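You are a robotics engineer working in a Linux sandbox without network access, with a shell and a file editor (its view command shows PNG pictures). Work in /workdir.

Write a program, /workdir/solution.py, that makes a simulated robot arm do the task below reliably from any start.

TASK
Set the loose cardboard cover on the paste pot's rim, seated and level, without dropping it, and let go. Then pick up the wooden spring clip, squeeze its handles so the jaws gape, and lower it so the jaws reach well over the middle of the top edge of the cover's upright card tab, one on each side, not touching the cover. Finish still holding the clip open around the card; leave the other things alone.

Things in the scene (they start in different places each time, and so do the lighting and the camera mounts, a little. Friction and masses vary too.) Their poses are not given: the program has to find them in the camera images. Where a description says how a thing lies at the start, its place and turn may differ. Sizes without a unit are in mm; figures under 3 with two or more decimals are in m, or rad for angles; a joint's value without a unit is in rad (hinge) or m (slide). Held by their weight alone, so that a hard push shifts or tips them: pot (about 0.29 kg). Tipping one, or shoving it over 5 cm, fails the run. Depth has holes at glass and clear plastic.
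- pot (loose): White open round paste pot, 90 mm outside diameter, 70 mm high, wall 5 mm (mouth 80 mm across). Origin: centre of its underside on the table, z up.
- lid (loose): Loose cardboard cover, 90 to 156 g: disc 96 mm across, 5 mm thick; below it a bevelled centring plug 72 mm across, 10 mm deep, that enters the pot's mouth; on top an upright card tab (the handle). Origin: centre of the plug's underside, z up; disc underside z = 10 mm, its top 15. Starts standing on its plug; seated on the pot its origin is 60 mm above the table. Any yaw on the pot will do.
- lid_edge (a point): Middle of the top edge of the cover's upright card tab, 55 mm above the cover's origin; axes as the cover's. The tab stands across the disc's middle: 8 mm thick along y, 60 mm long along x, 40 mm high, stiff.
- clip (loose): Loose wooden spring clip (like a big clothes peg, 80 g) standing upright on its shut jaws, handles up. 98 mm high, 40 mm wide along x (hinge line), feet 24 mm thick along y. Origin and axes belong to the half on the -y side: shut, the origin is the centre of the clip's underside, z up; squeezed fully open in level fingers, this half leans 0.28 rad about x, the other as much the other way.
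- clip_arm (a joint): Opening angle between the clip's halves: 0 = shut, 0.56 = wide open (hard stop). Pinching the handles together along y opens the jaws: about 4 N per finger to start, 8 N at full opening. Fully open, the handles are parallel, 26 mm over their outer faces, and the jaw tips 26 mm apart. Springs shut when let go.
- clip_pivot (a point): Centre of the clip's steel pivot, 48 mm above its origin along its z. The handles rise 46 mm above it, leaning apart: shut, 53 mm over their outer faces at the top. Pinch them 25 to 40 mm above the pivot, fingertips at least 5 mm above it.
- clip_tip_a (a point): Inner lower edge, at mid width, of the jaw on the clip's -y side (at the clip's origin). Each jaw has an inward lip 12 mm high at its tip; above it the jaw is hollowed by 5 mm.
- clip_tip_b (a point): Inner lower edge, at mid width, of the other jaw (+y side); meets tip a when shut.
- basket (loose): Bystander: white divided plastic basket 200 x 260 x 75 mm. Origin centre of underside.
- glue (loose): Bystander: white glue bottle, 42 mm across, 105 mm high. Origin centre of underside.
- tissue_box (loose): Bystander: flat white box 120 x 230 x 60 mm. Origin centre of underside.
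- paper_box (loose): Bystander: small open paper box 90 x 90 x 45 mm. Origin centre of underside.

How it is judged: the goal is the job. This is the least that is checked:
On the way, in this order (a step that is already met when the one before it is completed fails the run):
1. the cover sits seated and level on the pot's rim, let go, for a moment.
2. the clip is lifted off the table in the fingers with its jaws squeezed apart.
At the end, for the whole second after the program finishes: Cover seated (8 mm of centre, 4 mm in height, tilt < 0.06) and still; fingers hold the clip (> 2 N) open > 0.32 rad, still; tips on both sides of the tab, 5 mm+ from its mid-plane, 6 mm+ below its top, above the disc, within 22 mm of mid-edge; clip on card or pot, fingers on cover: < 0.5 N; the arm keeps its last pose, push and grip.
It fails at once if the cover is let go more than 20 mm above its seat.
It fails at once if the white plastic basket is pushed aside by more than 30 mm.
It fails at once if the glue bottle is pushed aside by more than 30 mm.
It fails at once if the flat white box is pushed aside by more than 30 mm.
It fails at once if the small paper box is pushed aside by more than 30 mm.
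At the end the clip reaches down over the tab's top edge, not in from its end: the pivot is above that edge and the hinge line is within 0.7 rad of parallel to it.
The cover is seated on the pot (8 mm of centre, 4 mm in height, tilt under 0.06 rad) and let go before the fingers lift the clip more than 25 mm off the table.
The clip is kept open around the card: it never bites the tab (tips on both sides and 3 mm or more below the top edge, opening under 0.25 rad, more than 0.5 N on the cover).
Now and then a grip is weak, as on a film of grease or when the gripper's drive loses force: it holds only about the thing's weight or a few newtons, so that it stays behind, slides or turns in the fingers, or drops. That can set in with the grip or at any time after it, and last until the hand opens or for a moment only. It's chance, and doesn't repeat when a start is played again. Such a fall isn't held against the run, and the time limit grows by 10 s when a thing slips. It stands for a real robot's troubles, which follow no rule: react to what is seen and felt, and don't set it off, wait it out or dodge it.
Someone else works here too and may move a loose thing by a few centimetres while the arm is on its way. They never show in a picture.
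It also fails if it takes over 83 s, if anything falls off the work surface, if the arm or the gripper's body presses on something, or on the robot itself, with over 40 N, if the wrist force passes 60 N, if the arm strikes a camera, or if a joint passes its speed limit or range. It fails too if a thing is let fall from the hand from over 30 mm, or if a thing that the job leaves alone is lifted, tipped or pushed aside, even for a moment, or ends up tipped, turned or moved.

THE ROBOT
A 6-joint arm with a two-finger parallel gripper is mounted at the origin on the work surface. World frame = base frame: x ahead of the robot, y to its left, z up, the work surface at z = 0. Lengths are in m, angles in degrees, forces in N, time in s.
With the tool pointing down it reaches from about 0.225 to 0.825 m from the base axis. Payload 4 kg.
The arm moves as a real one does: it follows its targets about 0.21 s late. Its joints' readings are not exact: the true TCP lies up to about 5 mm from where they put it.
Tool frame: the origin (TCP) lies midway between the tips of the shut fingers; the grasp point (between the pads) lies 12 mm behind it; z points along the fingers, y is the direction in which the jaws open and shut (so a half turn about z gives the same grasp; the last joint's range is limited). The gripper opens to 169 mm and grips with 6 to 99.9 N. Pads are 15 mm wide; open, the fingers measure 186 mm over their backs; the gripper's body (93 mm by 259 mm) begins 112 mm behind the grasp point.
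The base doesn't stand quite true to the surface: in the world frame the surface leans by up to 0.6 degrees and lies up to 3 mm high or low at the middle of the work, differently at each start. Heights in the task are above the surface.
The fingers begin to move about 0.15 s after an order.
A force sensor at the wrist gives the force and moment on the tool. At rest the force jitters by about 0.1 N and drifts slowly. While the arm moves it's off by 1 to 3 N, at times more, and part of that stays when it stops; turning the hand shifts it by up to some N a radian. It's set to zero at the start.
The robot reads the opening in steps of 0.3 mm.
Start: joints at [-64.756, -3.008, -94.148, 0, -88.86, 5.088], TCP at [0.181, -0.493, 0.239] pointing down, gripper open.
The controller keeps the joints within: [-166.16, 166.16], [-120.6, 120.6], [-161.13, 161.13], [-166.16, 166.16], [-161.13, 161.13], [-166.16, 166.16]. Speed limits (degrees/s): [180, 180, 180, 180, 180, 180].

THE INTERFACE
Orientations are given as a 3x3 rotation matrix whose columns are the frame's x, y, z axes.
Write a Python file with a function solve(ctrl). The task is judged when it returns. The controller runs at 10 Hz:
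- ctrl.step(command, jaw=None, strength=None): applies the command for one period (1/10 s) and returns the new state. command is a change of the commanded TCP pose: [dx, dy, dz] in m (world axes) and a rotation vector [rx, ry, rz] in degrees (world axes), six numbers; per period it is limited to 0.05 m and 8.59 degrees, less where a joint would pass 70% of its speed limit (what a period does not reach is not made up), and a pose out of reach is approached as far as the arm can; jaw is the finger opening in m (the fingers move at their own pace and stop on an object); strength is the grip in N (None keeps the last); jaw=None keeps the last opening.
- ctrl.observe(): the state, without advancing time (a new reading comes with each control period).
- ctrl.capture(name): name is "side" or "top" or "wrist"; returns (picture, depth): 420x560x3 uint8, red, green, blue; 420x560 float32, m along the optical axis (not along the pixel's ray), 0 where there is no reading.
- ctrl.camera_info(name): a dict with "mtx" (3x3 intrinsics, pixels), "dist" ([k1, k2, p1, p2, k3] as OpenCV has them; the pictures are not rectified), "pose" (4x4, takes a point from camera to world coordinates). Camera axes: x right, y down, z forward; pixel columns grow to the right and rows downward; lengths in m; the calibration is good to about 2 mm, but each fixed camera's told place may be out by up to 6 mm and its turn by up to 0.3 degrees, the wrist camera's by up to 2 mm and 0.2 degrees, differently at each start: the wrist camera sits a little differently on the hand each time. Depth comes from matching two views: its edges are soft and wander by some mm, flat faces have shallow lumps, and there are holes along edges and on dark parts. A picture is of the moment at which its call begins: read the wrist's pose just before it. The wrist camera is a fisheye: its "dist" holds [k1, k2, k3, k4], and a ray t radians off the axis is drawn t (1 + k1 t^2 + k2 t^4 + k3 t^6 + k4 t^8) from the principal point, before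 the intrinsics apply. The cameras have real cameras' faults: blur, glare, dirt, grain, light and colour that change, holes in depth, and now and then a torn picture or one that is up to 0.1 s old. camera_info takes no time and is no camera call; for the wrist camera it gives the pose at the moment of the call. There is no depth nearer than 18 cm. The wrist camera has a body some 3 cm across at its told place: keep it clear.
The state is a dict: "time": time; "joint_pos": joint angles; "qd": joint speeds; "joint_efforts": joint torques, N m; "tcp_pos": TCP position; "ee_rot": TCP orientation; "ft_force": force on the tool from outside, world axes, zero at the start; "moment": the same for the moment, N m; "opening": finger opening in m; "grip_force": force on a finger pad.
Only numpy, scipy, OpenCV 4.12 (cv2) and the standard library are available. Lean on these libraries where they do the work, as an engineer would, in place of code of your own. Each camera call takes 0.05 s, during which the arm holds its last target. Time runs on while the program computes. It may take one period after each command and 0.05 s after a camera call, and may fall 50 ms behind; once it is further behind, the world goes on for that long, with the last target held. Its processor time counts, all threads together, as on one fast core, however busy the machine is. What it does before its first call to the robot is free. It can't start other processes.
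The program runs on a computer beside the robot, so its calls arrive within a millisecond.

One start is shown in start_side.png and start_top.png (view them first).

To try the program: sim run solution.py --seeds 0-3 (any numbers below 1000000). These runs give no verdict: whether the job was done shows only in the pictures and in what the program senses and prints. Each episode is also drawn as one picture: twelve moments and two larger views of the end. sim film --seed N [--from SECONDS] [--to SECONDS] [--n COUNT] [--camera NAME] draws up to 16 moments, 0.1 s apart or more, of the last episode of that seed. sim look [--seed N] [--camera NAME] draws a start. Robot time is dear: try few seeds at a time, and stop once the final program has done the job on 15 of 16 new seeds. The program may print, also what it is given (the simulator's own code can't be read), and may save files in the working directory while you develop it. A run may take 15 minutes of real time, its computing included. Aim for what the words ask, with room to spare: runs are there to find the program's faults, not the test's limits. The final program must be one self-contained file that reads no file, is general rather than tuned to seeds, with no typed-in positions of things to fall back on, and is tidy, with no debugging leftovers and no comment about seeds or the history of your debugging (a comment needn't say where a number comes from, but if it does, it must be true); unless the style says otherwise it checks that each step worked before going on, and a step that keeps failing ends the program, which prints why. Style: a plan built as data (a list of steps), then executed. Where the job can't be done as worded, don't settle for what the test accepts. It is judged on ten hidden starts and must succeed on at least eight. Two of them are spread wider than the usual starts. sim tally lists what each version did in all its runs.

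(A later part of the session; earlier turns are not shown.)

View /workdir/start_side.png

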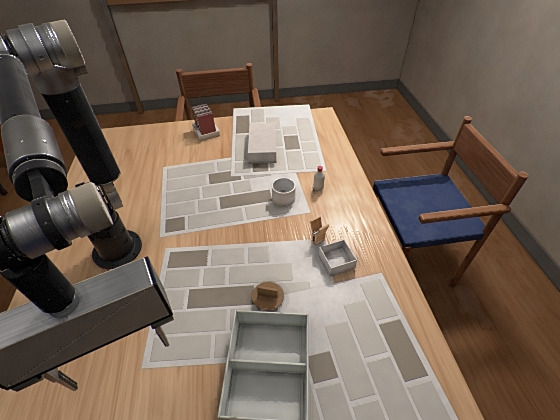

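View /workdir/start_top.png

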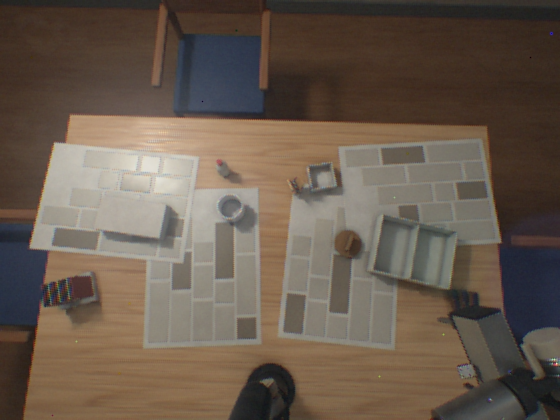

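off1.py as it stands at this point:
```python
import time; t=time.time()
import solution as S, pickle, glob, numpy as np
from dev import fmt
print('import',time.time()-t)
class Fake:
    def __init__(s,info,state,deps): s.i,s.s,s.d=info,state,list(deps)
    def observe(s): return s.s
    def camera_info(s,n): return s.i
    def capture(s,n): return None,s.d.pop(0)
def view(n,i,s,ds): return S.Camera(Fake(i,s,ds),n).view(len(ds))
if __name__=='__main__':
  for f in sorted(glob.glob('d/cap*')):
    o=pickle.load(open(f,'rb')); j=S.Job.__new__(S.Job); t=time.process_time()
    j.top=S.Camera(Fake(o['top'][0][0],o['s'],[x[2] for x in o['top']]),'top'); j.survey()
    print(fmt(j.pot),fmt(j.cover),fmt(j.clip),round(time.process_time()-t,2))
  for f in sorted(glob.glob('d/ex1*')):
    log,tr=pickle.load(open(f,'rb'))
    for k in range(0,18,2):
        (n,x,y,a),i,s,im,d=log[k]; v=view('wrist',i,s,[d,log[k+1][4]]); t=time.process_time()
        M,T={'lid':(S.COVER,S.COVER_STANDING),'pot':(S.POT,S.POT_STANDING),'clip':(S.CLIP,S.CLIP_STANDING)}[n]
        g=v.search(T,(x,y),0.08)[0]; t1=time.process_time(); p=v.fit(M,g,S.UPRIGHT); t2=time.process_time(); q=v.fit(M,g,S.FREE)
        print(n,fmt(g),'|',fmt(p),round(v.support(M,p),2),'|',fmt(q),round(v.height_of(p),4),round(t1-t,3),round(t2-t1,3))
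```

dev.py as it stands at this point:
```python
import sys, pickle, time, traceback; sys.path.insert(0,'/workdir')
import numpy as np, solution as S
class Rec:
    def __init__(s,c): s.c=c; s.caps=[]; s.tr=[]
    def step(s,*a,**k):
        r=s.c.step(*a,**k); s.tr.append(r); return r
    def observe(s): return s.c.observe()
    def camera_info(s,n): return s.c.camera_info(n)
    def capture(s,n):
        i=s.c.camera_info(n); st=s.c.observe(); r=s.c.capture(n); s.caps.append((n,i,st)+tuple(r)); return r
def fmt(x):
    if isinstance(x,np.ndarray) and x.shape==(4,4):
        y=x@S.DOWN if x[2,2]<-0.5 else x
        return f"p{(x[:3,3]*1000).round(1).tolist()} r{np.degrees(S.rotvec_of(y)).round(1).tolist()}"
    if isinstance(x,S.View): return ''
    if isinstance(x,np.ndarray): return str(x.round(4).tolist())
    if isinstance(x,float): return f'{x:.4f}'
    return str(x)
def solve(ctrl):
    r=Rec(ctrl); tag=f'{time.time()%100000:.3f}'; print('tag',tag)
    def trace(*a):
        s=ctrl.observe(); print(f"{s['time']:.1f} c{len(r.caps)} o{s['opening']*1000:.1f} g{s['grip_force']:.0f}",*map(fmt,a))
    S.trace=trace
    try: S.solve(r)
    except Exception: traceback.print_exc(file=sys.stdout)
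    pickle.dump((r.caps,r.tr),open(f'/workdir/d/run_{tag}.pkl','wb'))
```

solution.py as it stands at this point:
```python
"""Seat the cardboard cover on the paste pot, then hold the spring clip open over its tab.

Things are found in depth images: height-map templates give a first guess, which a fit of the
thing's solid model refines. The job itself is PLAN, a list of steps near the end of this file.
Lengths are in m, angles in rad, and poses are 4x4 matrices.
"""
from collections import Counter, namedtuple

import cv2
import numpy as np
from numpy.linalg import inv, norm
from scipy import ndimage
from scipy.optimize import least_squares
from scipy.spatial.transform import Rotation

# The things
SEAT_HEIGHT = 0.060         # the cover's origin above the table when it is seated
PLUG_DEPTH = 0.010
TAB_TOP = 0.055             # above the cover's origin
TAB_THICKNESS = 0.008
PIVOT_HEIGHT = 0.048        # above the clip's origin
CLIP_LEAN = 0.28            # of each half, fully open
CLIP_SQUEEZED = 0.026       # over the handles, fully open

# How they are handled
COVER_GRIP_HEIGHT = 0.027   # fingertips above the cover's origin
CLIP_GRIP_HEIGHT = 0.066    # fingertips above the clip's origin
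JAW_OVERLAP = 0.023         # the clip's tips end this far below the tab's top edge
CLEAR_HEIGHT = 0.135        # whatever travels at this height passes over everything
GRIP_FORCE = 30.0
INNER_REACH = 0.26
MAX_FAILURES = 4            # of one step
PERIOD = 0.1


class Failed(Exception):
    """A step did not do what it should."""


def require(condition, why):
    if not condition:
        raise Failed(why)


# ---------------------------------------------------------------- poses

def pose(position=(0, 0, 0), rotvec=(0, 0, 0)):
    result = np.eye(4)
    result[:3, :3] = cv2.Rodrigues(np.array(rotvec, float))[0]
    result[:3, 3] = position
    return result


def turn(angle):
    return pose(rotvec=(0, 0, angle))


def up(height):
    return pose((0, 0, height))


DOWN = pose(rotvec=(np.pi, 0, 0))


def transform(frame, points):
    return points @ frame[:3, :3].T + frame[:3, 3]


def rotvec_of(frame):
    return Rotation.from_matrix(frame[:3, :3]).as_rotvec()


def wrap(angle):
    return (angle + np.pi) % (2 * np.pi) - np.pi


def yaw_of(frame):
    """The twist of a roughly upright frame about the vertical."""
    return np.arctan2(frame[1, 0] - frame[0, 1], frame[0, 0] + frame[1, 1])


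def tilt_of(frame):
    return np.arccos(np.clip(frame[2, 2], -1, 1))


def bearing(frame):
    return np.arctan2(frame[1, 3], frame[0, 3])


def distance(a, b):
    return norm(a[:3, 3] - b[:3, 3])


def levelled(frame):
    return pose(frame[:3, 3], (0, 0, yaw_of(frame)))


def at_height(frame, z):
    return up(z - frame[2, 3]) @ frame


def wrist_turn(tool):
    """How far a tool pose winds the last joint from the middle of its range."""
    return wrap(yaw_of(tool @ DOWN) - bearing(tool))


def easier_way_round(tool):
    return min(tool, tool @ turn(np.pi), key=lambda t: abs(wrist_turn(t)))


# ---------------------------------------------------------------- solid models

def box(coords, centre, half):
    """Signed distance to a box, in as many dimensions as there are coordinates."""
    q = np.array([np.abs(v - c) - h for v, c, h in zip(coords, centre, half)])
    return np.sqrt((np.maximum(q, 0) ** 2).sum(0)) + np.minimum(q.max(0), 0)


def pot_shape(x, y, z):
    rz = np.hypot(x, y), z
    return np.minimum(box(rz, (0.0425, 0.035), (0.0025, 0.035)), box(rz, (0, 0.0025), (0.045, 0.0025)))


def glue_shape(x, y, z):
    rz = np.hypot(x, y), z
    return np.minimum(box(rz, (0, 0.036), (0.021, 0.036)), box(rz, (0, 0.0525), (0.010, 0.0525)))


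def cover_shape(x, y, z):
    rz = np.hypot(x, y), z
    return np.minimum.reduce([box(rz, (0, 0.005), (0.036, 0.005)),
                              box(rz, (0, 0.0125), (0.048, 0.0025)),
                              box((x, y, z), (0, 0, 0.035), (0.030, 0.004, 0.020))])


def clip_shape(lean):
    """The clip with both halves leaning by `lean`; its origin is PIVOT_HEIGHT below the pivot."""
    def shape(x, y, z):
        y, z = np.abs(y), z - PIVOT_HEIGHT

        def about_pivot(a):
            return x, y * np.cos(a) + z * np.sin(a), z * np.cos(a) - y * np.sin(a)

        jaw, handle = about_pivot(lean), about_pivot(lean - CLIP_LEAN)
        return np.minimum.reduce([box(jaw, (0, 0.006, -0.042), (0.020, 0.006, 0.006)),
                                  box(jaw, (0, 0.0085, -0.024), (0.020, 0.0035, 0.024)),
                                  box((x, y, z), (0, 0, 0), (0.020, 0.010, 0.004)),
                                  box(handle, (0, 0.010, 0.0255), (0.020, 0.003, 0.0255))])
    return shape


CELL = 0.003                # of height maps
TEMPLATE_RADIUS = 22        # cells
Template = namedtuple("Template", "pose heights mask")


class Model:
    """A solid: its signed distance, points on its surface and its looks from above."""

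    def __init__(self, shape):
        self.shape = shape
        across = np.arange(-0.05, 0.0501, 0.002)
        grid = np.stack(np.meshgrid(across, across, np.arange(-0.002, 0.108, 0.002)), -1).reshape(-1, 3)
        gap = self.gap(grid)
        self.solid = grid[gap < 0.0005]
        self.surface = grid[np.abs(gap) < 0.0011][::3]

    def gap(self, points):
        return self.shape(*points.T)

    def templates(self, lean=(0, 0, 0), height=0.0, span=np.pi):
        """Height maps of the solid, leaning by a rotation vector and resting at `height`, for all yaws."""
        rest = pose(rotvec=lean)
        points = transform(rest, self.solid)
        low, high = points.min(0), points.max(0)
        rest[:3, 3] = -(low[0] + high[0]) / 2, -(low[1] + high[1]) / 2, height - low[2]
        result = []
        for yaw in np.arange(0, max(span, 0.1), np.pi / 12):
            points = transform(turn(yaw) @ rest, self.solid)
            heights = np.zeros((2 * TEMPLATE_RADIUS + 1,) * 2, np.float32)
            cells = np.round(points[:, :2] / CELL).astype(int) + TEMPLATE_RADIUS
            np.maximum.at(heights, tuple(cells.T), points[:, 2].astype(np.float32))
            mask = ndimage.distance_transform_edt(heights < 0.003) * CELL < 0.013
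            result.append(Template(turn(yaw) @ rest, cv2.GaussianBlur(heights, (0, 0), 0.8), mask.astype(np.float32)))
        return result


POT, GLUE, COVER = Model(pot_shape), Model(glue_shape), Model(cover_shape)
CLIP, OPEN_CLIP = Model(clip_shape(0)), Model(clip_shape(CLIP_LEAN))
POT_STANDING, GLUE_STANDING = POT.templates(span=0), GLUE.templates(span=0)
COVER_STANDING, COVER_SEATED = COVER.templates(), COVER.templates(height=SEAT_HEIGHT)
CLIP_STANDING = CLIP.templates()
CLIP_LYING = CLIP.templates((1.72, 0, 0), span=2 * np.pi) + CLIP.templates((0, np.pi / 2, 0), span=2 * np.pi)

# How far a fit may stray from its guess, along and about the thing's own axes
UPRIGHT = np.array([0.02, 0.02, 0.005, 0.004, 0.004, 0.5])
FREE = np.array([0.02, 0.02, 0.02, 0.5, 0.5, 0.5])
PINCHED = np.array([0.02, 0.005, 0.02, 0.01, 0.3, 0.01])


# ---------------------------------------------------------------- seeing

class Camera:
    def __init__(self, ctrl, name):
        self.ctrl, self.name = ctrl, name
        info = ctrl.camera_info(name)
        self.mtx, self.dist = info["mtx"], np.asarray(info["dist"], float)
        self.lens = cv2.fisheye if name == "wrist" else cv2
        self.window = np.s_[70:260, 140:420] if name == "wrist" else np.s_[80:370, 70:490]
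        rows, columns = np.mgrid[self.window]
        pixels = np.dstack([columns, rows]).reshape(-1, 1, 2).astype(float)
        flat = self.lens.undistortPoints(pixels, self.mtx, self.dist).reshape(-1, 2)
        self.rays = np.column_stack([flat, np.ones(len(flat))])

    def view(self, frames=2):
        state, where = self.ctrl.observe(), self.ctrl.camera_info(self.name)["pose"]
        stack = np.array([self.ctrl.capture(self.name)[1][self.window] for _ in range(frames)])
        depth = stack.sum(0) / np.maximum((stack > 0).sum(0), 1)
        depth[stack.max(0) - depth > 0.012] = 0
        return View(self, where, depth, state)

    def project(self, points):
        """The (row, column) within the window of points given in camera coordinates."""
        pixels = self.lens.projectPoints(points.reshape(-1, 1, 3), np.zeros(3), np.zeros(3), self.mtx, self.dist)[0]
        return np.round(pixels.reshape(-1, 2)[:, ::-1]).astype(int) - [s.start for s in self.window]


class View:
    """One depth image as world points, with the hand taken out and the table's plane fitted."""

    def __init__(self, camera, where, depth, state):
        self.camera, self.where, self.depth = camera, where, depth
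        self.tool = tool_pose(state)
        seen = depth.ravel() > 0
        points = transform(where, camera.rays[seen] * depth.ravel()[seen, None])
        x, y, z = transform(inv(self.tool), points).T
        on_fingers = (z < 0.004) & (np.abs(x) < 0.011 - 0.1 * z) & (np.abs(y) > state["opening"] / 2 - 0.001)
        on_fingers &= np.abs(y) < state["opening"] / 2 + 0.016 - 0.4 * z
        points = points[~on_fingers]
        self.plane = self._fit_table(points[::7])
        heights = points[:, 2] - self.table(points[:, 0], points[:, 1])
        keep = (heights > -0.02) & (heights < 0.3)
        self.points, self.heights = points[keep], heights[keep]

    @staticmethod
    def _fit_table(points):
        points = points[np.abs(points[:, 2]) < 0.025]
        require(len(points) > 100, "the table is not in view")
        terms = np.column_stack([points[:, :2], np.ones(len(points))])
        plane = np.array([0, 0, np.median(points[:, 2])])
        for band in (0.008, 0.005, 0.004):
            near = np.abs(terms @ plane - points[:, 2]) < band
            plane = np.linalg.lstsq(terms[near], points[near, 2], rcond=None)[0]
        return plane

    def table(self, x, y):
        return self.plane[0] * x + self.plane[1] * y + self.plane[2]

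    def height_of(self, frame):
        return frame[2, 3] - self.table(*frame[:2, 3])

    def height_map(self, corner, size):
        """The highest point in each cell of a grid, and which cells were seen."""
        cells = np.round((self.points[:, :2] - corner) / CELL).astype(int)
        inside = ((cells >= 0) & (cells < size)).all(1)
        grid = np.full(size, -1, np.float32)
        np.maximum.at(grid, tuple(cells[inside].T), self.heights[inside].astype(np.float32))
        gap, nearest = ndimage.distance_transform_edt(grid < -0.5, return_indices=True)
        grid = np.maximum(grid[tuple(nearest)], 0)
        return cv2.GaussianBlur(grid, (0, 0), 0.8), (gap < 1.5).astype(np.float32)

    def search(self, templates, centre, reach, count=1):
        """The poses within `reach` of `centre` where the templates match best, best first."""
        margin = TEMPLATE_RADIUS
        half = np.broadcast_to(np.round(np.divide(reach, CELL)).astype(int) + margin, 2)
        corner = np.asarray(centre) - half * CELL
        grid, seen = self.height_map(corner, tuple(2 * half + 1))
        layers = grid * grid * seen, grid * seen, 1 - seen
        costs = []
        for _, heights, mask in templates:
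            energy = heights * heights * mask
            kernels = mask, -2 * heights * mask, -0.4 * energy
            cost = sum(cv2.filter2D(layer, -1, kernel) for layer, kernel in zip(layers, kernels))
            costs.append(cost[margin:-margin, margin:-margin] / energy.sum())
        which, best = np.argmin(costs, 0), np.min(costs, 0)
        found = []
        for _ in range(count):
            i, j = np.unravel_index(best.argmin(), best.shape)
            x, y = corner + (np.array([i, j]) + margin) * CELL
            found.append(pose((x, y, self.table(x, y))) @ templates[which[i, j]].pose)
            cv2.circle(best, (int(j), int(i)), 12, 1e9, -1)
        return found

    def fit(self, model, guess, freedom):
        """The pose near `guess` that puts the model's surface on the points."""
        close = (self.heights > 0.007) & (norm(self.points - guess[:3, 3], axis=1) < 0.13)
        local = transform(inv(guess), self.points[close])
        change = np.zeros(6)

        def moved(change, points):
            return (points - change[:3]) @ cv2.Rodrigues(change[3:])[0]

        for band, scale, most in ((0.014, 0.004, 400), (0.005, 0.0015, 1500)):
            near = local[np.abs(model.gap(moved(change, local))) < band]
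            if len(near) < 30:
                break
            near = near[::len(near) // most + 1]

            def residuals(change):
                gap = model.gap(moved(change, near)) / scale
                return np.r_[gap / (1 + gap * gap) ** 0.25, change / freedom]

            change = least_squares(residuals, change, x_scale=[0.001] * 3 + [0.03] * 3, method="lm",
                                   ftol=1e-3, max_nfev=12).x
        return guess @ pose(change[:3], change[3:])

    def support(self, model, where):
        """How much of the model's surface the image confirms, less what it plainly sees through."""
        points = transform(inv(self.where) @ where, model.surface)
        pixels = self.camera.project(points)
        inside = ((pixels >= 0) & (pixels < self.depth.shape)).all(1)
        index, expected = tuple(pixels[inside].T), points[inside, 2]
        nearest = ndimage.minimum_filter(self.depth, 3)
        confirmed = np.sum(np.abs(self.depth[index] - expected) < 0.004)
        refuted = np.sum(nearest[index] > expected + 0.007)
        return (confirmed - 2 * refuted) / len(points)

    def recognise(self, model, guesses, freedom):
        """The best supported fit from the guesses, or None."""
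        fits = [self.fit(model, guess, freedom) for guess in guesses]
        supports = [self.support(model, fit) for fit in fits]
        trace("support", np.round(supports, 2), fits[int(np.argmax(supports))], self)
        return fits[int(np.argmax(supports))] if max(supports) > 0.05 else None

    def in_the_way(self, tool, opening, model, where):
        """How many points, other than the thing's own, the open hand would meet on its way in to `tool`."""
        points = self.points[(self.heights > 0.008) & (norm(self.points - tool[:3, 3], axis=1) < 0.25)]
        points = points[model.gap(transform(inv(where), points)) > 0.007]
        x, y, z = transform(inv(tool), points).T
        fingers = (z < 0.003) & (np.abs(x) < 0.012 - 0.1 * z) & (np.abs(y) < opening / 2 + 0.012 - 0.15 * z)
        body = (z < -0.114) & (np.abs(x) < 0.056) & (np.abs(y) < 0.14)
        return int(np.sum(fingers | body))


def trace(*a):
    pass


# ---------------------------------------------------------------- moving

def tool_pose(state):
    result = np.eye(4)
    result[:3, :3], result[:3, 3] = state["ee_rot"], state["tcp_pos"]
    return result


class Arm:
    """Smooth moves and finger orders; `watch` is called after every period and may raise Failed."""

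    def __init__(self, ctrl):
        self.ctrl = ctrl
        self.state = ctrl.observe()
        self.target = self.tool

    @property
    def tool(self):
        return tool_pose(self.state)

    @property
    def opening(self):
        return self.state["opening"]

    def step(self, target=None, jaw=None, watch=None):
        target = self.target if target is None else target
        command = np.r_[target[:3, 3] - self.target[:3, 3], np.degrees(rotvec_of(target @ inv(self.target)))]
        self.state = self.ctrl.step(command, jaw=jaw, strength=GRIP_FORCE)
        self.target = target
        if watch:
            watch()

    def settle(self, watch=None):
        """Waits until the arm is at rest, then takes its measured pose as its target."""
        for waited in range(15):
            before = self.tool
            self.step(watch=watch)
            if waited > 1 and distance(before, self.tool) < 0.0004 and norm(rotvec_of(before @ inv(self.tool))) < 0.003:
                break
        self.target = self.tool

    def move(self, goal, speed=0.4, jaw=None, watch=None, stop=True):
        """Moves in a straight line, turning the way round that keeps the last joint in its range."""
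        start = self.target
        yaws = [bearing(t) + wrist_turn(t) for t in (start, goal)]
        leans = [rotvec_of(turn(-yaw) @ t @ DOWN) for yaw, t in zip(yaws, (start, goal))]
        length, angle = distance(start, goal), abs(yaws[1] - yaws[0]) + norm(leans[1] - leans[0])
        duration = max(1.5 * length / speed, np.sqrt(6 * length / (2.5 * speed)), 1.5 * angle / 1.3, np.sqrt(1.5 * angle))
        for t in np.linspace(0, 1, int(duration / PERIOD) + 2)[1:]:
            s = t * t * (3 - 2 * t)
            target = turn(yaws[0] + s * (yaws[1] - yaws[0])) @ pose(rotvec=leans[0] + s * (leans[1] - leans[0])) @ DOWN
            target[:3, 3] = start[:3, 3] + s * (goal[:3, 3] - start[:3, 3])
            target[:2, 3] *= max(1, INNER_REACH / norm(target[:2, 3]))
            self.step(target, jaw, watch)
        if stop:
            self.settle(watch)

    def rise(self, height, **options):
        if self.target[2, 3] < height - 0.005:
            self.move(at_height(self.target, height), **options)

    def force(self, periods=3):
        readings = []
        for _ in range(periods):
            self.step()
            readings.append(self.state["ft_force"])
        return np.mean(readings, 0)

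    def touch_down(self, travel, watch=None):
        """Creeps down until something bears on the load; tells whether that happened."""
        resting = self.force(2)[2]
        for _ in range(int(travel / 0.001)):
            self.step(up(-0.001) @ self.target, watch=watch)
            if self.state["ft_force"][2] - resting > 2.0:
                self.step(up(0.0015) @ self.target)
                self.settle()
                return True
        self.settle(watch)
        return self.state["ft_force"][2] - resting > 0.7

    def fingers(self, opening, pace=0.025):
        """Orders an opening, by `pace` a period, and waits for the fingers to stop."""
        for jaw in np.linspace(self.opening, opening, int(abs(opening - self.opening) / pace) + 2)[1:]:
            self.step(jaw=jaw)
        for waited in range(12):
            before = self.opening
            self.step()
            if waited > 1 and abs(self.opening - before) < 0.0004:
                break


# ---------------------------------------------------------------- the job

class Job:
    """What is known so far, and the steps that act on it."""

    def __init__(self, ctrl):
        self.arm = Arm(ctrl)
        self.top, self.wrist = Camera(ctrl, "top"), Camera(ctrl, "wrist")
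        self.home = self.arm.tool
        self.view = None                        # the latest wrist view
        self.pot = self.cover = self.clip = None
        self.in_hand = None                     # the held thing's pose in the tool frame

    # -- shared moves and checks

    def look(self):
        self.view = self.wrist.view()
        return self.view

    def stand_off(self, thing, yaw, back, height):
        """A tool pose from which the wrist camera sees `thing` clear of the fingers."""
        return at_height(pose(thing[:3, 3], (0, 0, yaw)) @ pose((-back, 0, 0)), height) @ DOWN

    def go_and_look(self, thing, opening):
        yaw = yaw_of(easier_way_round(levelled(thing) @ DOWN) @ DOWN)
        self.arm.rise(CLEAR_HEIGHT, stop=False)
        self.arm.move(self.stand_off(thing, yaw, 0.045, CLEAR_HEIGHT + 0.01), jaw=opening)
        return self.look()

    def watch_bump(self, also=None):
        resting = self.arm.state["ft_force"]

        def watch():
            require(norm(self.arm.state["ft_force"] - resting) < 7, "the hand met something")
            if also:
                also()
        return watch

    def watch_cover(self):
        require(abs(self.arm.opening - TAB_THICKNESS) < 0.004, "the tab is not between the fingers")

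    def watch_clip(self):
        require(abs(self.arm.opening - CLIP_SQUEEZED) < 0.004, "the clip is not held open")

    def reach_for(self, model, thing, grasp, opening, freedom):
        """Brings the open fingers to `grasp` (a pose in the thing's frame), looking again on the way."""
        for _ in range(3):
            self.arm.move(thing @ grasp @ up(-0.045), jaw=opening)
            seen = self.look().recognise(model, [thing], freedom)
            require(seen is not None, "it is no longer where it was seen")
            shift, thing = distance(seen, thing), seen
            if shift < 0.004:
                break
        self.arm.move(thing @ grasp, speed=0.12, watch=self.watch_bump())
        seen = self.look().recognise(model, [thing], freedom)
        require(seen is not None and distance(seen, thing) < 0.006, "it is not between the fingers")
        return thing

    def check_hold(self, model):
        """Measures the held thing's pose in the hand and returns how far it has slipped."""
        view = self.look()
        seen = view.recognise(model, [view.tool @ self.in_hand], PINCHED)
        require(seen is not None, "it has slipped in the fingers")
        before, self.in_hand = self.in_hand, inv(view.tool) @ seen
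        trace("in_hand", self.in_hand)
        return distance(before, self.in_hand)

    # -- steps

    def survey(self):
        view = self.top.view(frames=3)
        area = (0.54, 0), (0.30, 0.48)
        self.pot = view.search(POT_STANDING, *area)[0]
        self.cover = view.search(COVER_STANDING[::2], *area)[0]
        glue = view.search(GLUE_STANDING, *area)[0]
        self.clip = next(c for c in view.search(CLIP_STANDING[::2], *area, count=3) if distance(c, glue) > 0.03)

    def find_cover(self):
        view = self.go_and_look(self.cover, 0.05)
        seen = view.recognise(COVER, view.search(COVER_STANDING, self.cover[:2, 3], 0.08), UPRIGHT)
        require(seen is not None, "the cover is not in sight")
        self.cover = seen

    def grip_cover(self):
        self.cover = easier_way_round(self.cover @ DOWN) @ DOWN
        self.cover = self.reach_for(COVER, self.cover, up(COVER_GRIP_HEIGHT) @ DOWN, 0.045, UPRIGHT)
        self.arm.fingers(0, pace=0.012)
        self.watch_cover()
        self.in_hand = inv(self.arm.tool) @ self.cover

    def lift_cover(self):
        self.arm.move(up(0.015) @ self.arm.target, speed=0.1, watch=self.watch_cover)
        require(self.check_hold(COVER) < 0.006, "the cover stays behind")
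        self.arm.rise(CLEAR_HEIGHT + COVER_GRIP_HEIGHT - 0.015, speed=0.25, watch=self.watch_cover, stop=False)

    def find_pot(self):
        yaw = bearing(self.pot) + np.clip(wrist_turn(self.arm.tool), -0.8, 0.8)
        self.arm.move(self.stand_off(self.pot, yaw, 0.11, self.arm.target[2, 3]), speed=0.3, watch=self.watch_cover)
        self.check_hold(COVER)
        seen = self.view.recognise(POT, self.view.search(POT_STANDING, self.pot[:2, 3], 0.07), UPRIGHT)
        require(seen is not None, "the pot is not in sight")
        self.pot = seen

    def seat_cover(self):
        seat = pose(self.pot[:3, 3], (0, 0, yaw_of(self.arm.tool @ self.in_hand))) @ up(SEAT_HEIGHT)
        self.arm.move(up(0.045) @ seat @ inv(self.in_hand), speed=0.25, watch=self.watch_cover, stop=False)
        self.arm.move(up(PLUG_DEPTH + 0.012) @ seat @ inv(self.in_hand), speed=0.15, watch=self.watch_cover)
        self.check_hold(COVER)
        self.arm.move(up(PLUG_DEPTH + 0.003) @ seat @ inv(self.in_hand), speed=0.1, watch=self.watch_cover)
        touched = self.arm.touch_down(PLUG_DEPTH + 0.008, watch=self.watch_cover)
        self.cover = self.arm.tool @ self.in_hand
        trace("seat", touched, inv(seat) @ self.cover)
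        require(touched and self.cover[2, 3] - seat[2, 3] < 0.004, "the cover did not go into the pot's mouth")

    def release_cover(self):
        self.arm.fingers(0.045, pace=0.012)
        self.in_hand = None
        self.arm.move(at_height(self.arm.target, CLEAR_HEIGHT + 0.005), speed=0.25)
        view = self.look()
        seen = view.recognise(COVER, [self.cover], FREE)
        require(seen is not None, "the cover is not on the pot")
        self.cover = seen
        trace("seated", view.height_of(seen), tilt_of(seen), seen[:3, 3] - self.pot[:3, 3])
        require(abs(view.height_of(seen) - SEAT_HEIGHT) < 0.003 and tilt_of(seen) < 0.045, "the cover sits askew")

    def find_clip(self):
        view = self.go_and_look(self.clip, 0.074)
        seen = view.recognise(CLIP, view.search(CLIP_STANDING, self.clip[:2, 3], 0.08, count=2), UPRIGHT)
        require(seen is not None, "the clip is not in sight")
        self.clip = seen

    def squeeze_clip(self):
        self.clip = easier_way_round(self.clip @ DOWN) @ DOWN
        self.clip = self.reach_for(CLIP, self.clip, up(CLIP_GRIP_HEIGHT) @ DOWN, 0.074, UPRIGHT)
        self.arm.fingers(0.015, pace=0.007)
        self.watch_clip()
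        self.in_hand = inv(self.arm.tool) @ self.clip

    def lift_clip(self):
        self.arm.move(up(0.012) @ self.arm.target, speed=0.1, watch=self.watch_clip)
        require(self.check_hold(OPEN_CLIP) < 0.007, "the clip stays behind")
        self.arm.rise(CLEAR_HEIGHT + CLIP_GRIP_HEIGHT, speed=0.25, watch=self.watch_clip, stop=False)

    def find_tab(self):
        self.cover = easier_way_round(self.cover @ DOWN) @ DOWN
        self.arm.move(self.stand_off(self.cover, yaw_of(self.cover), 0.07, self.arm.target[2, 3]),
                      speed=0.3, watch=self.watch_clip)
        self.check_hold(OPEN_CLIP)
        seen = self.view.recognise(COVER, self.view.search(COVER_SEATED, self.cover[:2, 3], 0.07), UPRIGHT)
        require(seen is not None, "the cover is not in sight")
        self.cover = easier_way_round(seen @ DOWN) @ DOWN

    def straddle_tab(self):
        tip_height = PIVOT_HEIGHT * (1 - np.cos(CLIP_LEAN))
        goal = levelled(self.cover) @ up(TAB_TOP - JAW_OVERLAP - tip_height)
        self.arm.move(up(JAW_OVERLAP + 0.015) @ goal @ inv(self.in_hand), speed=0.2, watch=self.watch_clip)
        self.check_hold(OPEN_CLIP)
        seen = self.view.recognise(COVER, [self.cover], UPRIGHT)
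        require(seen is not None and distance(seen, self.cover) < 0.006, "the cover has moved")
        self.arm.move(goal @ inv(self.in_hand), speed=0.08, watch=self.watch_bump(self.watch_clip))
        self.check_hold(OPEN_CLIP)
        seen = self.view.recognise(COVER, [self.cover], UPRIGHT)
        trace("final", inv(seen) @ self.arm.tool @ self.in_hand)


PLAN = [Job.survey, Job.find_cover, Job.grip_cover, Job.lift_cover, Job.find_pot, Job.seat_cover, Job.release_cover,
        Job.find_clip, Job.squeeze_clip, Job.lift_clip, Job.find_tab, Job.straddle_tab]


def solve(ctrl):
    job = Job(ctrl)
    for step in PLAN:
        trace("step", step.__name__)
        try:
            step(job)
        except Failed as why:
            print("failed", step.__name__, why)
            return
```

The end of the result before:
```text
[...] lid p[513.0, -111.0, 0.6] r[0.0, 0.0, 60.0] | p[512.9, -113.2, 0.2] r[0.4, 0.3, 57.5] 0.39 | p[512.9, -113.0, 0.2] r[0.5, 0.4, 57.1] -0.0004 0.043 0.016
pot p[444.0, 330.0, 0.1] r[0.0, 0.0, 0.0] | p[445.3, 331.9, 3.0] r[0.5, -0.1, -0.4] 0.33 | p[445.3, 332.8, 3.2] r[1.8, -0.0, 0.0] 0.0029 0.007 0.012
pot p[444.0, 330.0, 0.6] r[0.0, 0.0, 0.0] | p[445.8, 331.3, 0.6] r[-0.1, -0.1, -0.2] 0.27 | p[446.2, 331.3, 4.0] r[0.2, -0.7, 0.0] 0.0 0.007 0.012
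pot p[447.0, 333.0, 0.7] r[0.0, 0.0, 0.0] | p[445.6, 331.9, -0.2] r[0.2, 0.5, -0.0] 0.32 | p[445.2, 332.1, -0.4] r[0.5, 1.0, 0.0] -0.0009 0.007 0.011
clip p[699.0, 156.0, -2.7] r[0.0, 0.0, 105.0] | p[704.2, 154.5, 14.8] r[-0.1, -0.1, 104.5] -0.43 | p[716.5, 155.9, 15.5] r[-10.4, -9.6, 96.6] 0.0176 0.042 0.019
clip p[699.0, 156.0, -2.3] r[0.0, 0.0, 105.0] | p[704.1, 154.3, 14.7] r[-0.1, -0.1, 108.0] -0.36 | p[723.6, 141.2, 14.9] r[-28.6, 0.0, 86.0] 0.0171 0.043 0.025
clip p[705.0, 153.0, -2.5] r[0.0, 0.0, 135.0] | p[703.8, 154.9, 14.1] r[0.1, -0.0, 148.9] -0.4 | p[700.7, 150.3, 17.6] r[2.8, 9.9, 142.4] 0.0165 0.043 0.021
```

```bash
cd /workdir; python3 - <<'E'
s=open('solution.py').read()
a=s.index("# How far a fit"); b=s.index("# ---------------------------------------------------------------- seeing")
s=s[:a]+'''# What a fit may change: shifts along (0-2) and turns about (3-5) the thing's own axes
UPRIGHT, PINCHED, FREE = [0, 1, 5], [0, 1, 2, 4], [0, 1, 2, 3, 4, 5]


'''+s[b:]
a=s.index("        seen = depth.ravel() > 0"); b=s.index("        self.plane = self._fit_table")
s=s[:a]+'''        points = transform(where, camera.rays * depth.reshape(-1, 1))
        x, y, z = transform(inv(self.tool), points).T
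        beyond_pad = np.abs(y) - state["opening"] / 2
        fingers = (z < 0.004) & (np.abs(x) < 0.011 - 0.1 * z) & (beyond_pad > 0.001) & (beyond_pad < 0.016 - 0.4 * z)
        fingers = ndimage.binary_dilation(fingers.reshape(depth.shape) & (depth > 0), iterations=3)
        points = points[((depth > 0) & ~fingers).ravel()]
'''+s[b:]
a=s.index("        change = np.zeros(6)\n"); b=s.index("    def support(")
s=s[:a]+'''        axes = np.diag([0.001] * 3 + [0.03] * 3)[freedom]
        amounts = np.zeros(len(freedom))

        def gaps(amounts, points):
            change = amounts @ axes
            return model.gap((points - change[:3]) @ cv2.Rodrigues(change[3:])[0])

        def residuals(amounts, points, scale):
            gap = gaps(amounts, points) / scale
            return np.r_[gap / (1 + gap * gap) ** 0.25, 0.1 * amounts]

        for band, scale, most in ((0.014, 0.004, 400), (0.005, 0.0015, 1500)):
            near = local[np.abs(gaps(amounts, local)) < band]
            if len(near) >= 30:
                amounts = least_squares(residuals, amounts, args=(near[::len(near) // most + 1], scale),
                                        method="lm", ftol=3e-4, max_nfev=15).x
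        return guess @ pose(*np.split(amounts @ axes, 2))

'''+s[b:]
s=s.replace("view.search(CLIP_STANDING, self.clip[:2, 3], 0.08, count=2), UPRIGHT)","guesses + [guesses[0] @ turn(np.pi / 2)], UPRIGHT)").replace("        seen = view.recognise(CLIP, guesses +","        guesses = view.search(CLIP_STANDING, self.clip[:2, 3], 0.08, count=2)\n        seen = view.recognise(CLIP, guesses +")
open('solution.py','w').write(s)
E
python3 off1.py | tail -18; sim run dev.py --seeds 0-3
```

```text
lid p[555.0, 135.0, 5.1] r[0.0, 0.0, 135.0] | p[556.4, 134.2, 5.1] r[0.0, 0.0, 134.9] 0.42 | p[556.9, 134.5, 4.6] r[0.3, -1.0, 134.9] 0.0 0.041 0.012
lid p[558.0, 135.0, 5.3] r[0.0, 0.0, 135.0] | p[556.9, 133.2, 5.3] r[0.0, 0.0, 133.1] 0.4 | p[557.1, 133.7, 4.9] r[0.3, -0.9, 134.1] 0.0 0.041 0.011
lid p[555.0, 135.0, 5.1] r[0.0, 0.0, 135.0] | p[557.1, 133.5, 5.1] r[0.0, 0.0, 132.2] 0.43 | p[557.4, 133.6, 4.5] r[0.5, -0.8, 131.6] 0.0 0.041 0.011
pot p[417.0, 273.0, 5.8] r[0.0, 0.0, 0.0] | p[417.9, 274.9, 5.8] r[0.0, 0.0, -0.0] 0.29 | p[418.1, 275.8, 8.6] r[1.4, -0.4, -0.0] -0.0 0.006 0.008
pot p[417.0, 273.0, 6.1] r[0.0, 0.0, 0.0] | p[418.6, 274.4, 6.1] r[0.0, 0.0, 0.0] 0.31 | p[418.5, 275.3, 6.0] r[1.2, 0.0, 0.0] -0.0 0.006 0.007
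pot p[417.0, 276.0, 6.4] r[0.0, 0.0, 0.0] | p[418.2, 274.3, 6.4] r[0.0, 0.0, 0.0] 0.31 | p[417.7, 275.3, 5.1] r[1.2, 0.5, -0.0] 0.0 0.006 0.007
clip p[486.0, -102.0, 4.0] r[0.0, 0.0, 135.0] | p[480.7, -91.1, 4.0] r[0.0, 0.0, 136.3] -0.21 | p[507.3, -100.6, 18.7] r[-32.4, -0.6, 133.3] -0.0001 0.041 0.014
clip p[489.0, -102.0, 4.1] r[0.0, 0.0, 135.0] | p[482.6, -90.7, 4.1] r[0.0, 0.0, 136.1] -0.2 | p[502.9, -98.3, 11.3] r[-24.0, -2.0, 134.4] -0.0001 0.039 0.017
clip p[477.0, -84.0, 4.8] r[0.0, 0.0, 45.0] | p[478.1, -85.3, 4.8] r[0.0, 0.0, 45.1] 0.17 | p[479.2, -85.1, 4.9] r[-0.0, -1.3, 44.7] 0.0 0.041 0.009
lid p[513.0, -114.0, -0.2] r[0.0, 0.0, 60.0] | p[512.3, -113.8, -0.2] r[0.0, 0.0, 56.3] 0.41 | p[512.1, -113.2, -0.6] r[0.5, 0.3, 56.2] -0.0 0.04 0.009
lid p[513.0, -114.0, 0.3] r[0.0, 0.0, 60.0] | p[511.8, -114.2, 0.3] r[0.0, 0.0, 56.6] 0.39 | p[511.6, -114.1, 0.0] r[0.4, 0.2, 56.6] -0.0 0.042 0.013
lid p[513.0, -114.0, 0.5] r[0.0, 0.0, 60.0] | p[513.0, -113.4, 0.5] r[0.0, 0.0, 57.6] 0.4 | p[512.9, -113.0, 0.2] r[0.5, 0.4, 57.2] -0.0 0.041 0.008
pot p[444.0, 330.0, 0.0] r[0.0, 0.0, 0.0] | p[445.4, 331.7, 0.0] r[0.0, 0.0, 0.0] 0.28 | p[445.3, 332.8, 3.1] r[1.7, -0.1, -0.0] -0.0 0.006 0.007
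pot p[444.0, 333.0, 0.6] r[0.0, 0.0, 0.0] | p[445.8, 331.3, 0.6] r[0.0, 0.0, -0.0] 0.27 | p[445.9, 331.0, 0.7] r[-0.5, -0.2, -0.0] 0.0 0.007 0.009
pot p[447.0, 333.0, 0.7] r[0.0, 0.0, 0.0] | p[446.0, 331.7, 0.7] r[0.0, 0.0, -0.0] 0.32 | p[445.2, 332.1, -0.4] r[0.5, 1.0, 0.0] 0.0 0.006 0.007
clip p[699.0, 156.0, -2.7] r[0.0, 0.0, 105.0] | p[699.5, 153.3, -2.7] r[0.0, 0.0, 102.0] -0.34 | p[716.4, 155.7, 15.4] r[-10.9, -9.2, 97.1] 0.0 0.039 0.012
clip p[699.0, 156.0, -2.3] r[0.0, 0.0, 105.0] | p[700.7, 153.5, -2.3] r[0.0, 0.0, 99.8] -0.29 | p[724.3, 141.7, 14.5] r[-29.2, -1.0, 83.5] 0.0 0.039 0.012
clip p[705.0, 153.0, -2.5] r[0.0, 0.0, 135.0] | p[702.4, 154.0, -2.5] r[0.0, 0.0, 143.4] -0.33 | p[703.2, 152.3, 18.5] r[0.5, 6.9, 149.1] -0.0 0.039 0.018
seed 0: ran (33.28 s, 0.13 s of it while the program computed)
  peaks (forces smoothed over 0.04 s; joint_speed as a share of its limit): {'wrist_N': 15.86, 'joint_speed': 0.63}
  printed:
    tag 13981.357
    0.0 c0 o169.0 g0 step survey
    0.3 c3 o169.0 g0 step find_cover
    3.8 c5 o50.0 g0 support [0.4] p[556.3, 134.0, 4.9] r[0.0, 0.0, 132.3] 
    3.8 c5 o50.0 g0 step grip_cover
    5.6 c7 o45.0 g0 support [0.3] p[556.8, 133.5, 4.9] r[-0.0, -0.0, -45.6] 
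    7.1 c9 o45.0 g0 support [0.26] p[557.1, 132.7, 4.9] r[-0.0, -0.0, -47.3] 
    7.8 c9 o7.8 g30 step lift_cover
    8.9 c11 o7.8 g30 support [0.24] p[557.4, 132.8, 19.8] r[0.2, 0.4, -45.6] 
    8.9 c11 o7.8 g30 in_hand p[0.7, -0.2, 26.8] r[-0.0, -0.5, -0.1]
    9.9 c11 o7.8 g30 step find_pot
    12.1 c13 o7.8 g30 support [0.24] p[319.1, 303.8, 120.6] r[0.0, 0.5, -12.5] 
    12.1 c13 o7.8 g30 in_hand p[-0.1, -1.1, 26.7] r[-0.0, -0.5, -0.1]
    12.1 c13 o7.8 g30 support [0.31] p[417.7, 275.5, 6.0] r[0.0, 0.0, -0.0] 
    12.1 c13 o7.8 g30 step seat_cover
    14.3 c15 o7.8 g30 support [0.24] p[417.8, 274.6, 88.3] r[0.0, 0.1, -12.5] 
    14.3 c15 o7.8 g30 in_hand p[0.8, 0.2, 26.7] r[-0.0, -0.6, -0.1]
    17.3 c15 o7.8 g30 seat True p[0.4, -0.4, 0.1] r[-0.0, -0.0, -0.0]
    17.3 c15 o7.8 g30 step release_cover
    19.3 c17 o45.0 g0 support [0.28] p[417.3, 275.3, 65.9] r[0.7, 0.4, -12.7] 
    19.3 c17 o45.0 g0 seated 0.0591 0.0141 [-0.0004, -0.0002, 0.0599]
    19.3 c17 o45.0 g0 step find_clip
    21.5 c19 o73.9 g0 support [0.15, -0.82, -0.17] p[477.9, -85.5, 4.5] r[0.0, 0.0, 42.9] 
    21.5 c19 o73.9 g0 step squeeze_clip
    22.9 c21 o73.9 g0 support [0.18] p[478.0, -85.2, 4.5] r[-0.0, -0.0, 45.0] 
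    24.4 c23 o73.9 g0 support [0.2] p[478.2, -85.2, 4.5] r[-0.0, -0.0, 45.0] 
    25.6 c23 o26.1 g29 step lift_clip
    26.7 c25 o26.1 g29 support [0.06] p[479.3, -83.9, 12.4] r[0.8, -0.8, 44.9] 
    26.7 c25 o26.1 g29 in_hand p[1.5, 0.4, 69.4] r[0.4, 1.0, 0.1]
    27.8 c25 o26.1 g29 step find_tab
    30.5 c27 o26.1 g29 support [0.06] p[351.0, 288.6, 132.0] r[0.2, -1.7, -12.9] 
    30.5 c27 o26.1 g29 in_hand p[2.3, 0.8, 69.5] r[0.4, 1.7, 0.1]
    30.5 c27 o26.1 g29 support [0.39] p[419.5, 274.8, 65.9] r[0.0, 0.0, 166.9] 
    30.5 c27 o26.1 g29 step straddle_tab
    32.0 c29 o26.1 g29 support [0.06] p[418.8, 275.7, 134.1] r[0.1, 0.3, -13.1] 
    32.0 c29 o26.1 g29 in_hand p[1.9, 0.4, 69.5] r[0.4, 1.4, 0.1]
    32.0 c29 o26.1 g29 support [0.01] p[426.5, 273.1, 65.9] r[-0.0, -0.0, -7.8] 
    failed straddle_tab the cover has moved
seed 1: ran (13.12 s, 0.28 s of it while the program computed)
  peaks (forces smoothed over 0.04 s; joint_speed as a share of its limit): {'wrist_N': 2.45, 'joint_speed': 0.23}
  printed:
    tag 13981.093
    0.0 c0 o169.0 g0 step survey
    0.4 c3 o169.0 g0 step find_cover
    3.6 c5 o50.0 g0 support [0.42] p[512.5, -113.4, 0.4] r[0.0, 0.0, 56.3] 
    3.6 c5 o50.0 g0 step grip_cover
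    5.0 c7 o45.0 g0 support [0.3] p[511.7, -113.9, 0.4] r[-0.0, -0.0, 55.1] 
    6.5 c9 o45.0 g0 support [0.25] p[512.0, -114.0, 0.4] r[-0.0, -0.0, 56.0] 
    7.2 c9 o7.8 g30 step lift_cover
    8.3 c11 o7.8 g30 support [0.24] p[510.6, -113.3, 15.4] r[-0.0, 0.2, 55.1] 
    8.3 c11 o7.8 g30 in_hand p[0.1, -1.4, 26.5] r[0.1, -0.2, -0.0]
    9.4 c11 o7.8 g30 step find_pot
    11.8 c13 o7.8 g30 support [0.23] p[433.5, 236.3, 120.7] r[0.1, 0.1, 83.5] 
    11.8 c13 o7.8 g30 in_hand p[0.6, -1.2, 26.5] r[0.1, -0.0, -0.0]
    11.8 c13 o7.8 g30 support [-0.76] p[435.8, 409.3, 1.8] r[0.0, 0.0, -0.0] 
    failed find_pot the pot is not in sight
seed 2: ran (16.52 s, 0.17 s of it while the program computed)
  peaks (forces smoothed over 0.04 s; joint_speed as a share of its limit): {'wrist_N': 2.72, 'joint_speed': 0.37}; upsets: ['lid was moved 19 mm at 2.6 s']
  printed:
    tag 13981.145
    0.0 c0 o169.0 g0 step survey
    0.3 c3 o169.0 g0 step find_cover
    3.6 c5 o50.0 g0 support [0.43] p[471.9, 191.4, 4.6] r[0.0, 0.0, 6.1] 
    3.6 c5 o50.0 g0 step grip_cover
    5.0 c7 o45.0 g0 support [0.34] p[470.4, 191.4, 4.6] r[-0.0, -0.0, 7.1] 
    6.5 c9 o45.0 g0 support [0.3] p[470.6, 192.0, 4.6] r[-0.0, -0.0, 4.1] 
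    7.2 c9 o7.8 g30 step lift_cover
    8.3 c11 o7.8 g30 support [0.24] p[472.4, 191.1, 18.1] r[0.0, -0.1, 7.0] 
    8.3 c11 o7.8 g30 in_hand p[2.0, 0.6, 27.9] r[-0.0, 0.2, 0.1]
    9.3 c11 o7.8 g30 step find_pot
    10.7 c13 o7.8 g30 support [0.12] p[458.5, 103.9, 119.4] r[-0.1, -0.0, -5.3] 
    10.7 c13 o7.8 g30 in_hand p[10.5, 0.9, 27.9] r[-0.0, 0.1, 0.1]
    10.7 c13 o7.8 g30 support [0.3] p[547.0, 95.6, 4.1] r[0.0, 0.0, 0.0] 
    10.7 c13 o7.8 g30 step seat_cover
    12.9 c15 o7.8 g30 support [0.2] p[543.1, 96.8, 86.3] r[0.1, -0.0, -5.3] 
    12.9 c15 o7.8 g30 in_hand p[6.1, 0.7, 28.0] r[-0.0, 0.0, 0.1]
    15.2 c15 o7.8 g30 seat True p[0.2, -1.3, 4.6] r[-0.1, -0.0, -0.1]
    failed seat_cover the cover did not go into the pot's mouth
seed 3: ran (17.44 s, 0.29 s of it while the program computed)
  peaks (forces smoothed over 0.04 s; joint_speed as a share of its limit): {'wrist_N': 6.91, 'joint_speed': 0.35}; upsets: ['lid was moved 25 mm at 1.3 s']
  printed:
    tag 13981.149
    0.0 c0 o169.0 g0 step survey
    0.4 c3 o169.0 g0 step find_cover
    2.6 c5 o50.0 g0 support [0.46] p[482.1, -237.0, 1.1] r[0.0, 0.0, 91.8] 
    2.6 c5 o50.0 g0 step grip_cover
    4.2 c7 o45.0 g0 support [0.34] p[481.3, -238.4, 1.1] r[-0.0, -0.0, -90.2] 
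    5.7 c9 o45.0 g0 support [0.29] p[480.8, -238.9, 1.1] r[-0.0, -0.0, -90.0] 
    6.4 c9 o7.8 g30 step lift_cover
    7.5 c11 o7.8 g30 support [0.23] p[481.1, -239.0, 14.3] r[0.3, 0.4, -90.2] 
    7.5 c11 o7.8 g30 in_hand p[0.2, -0.1, 28.4] r[-0.0, -0.5, -0.0]
    8.6 c11 o7.8 g30 step find_pot
    11.8 c13 o7.8 g30 support [0.07] p[404.9, 268.7, 118.8] r[0.1, 0.5, -20.7] 
    11.8 c13 o7.8 g30 in_hand p[10.3, -0.1, 28.4] r[-0.0, -0.6, -0.0]
    11.8 c13 o7.8 g30 support [0.29] p[495.8, 237.7, 2.3] r[0.0, 0.0, 0.0] 
    11.8 c13 o7.8 g30 step seat_cover
    14.0 c15 o7.8 g30 support [0.14] p[494.6, 238.6, 84.6] r[0.0, -0.1, -20.6] 
    14.0 c15 o7.8 g30 in_hand p[9.0, 0.0, 28.4] r[-0.0, -0.4, -0.0]
    16.1 c15 o7.8 g30 seat True p[0.2, -0.1, 8.3] r[0.0, -0.0, 0.1]
    failed seat_cover the cover did not go into the pot's mouth
seed 0 drawn, picture: /workdir/pics/film_22_0.png
seed 1 drawn, picture: /workdir/pics/film_22_1.png
seed 2 drawn, picture: /workdir/pics/film_22_2.png
seed 3 drawn, picture: /workdir/pics/film_22_3.png
4 run
```

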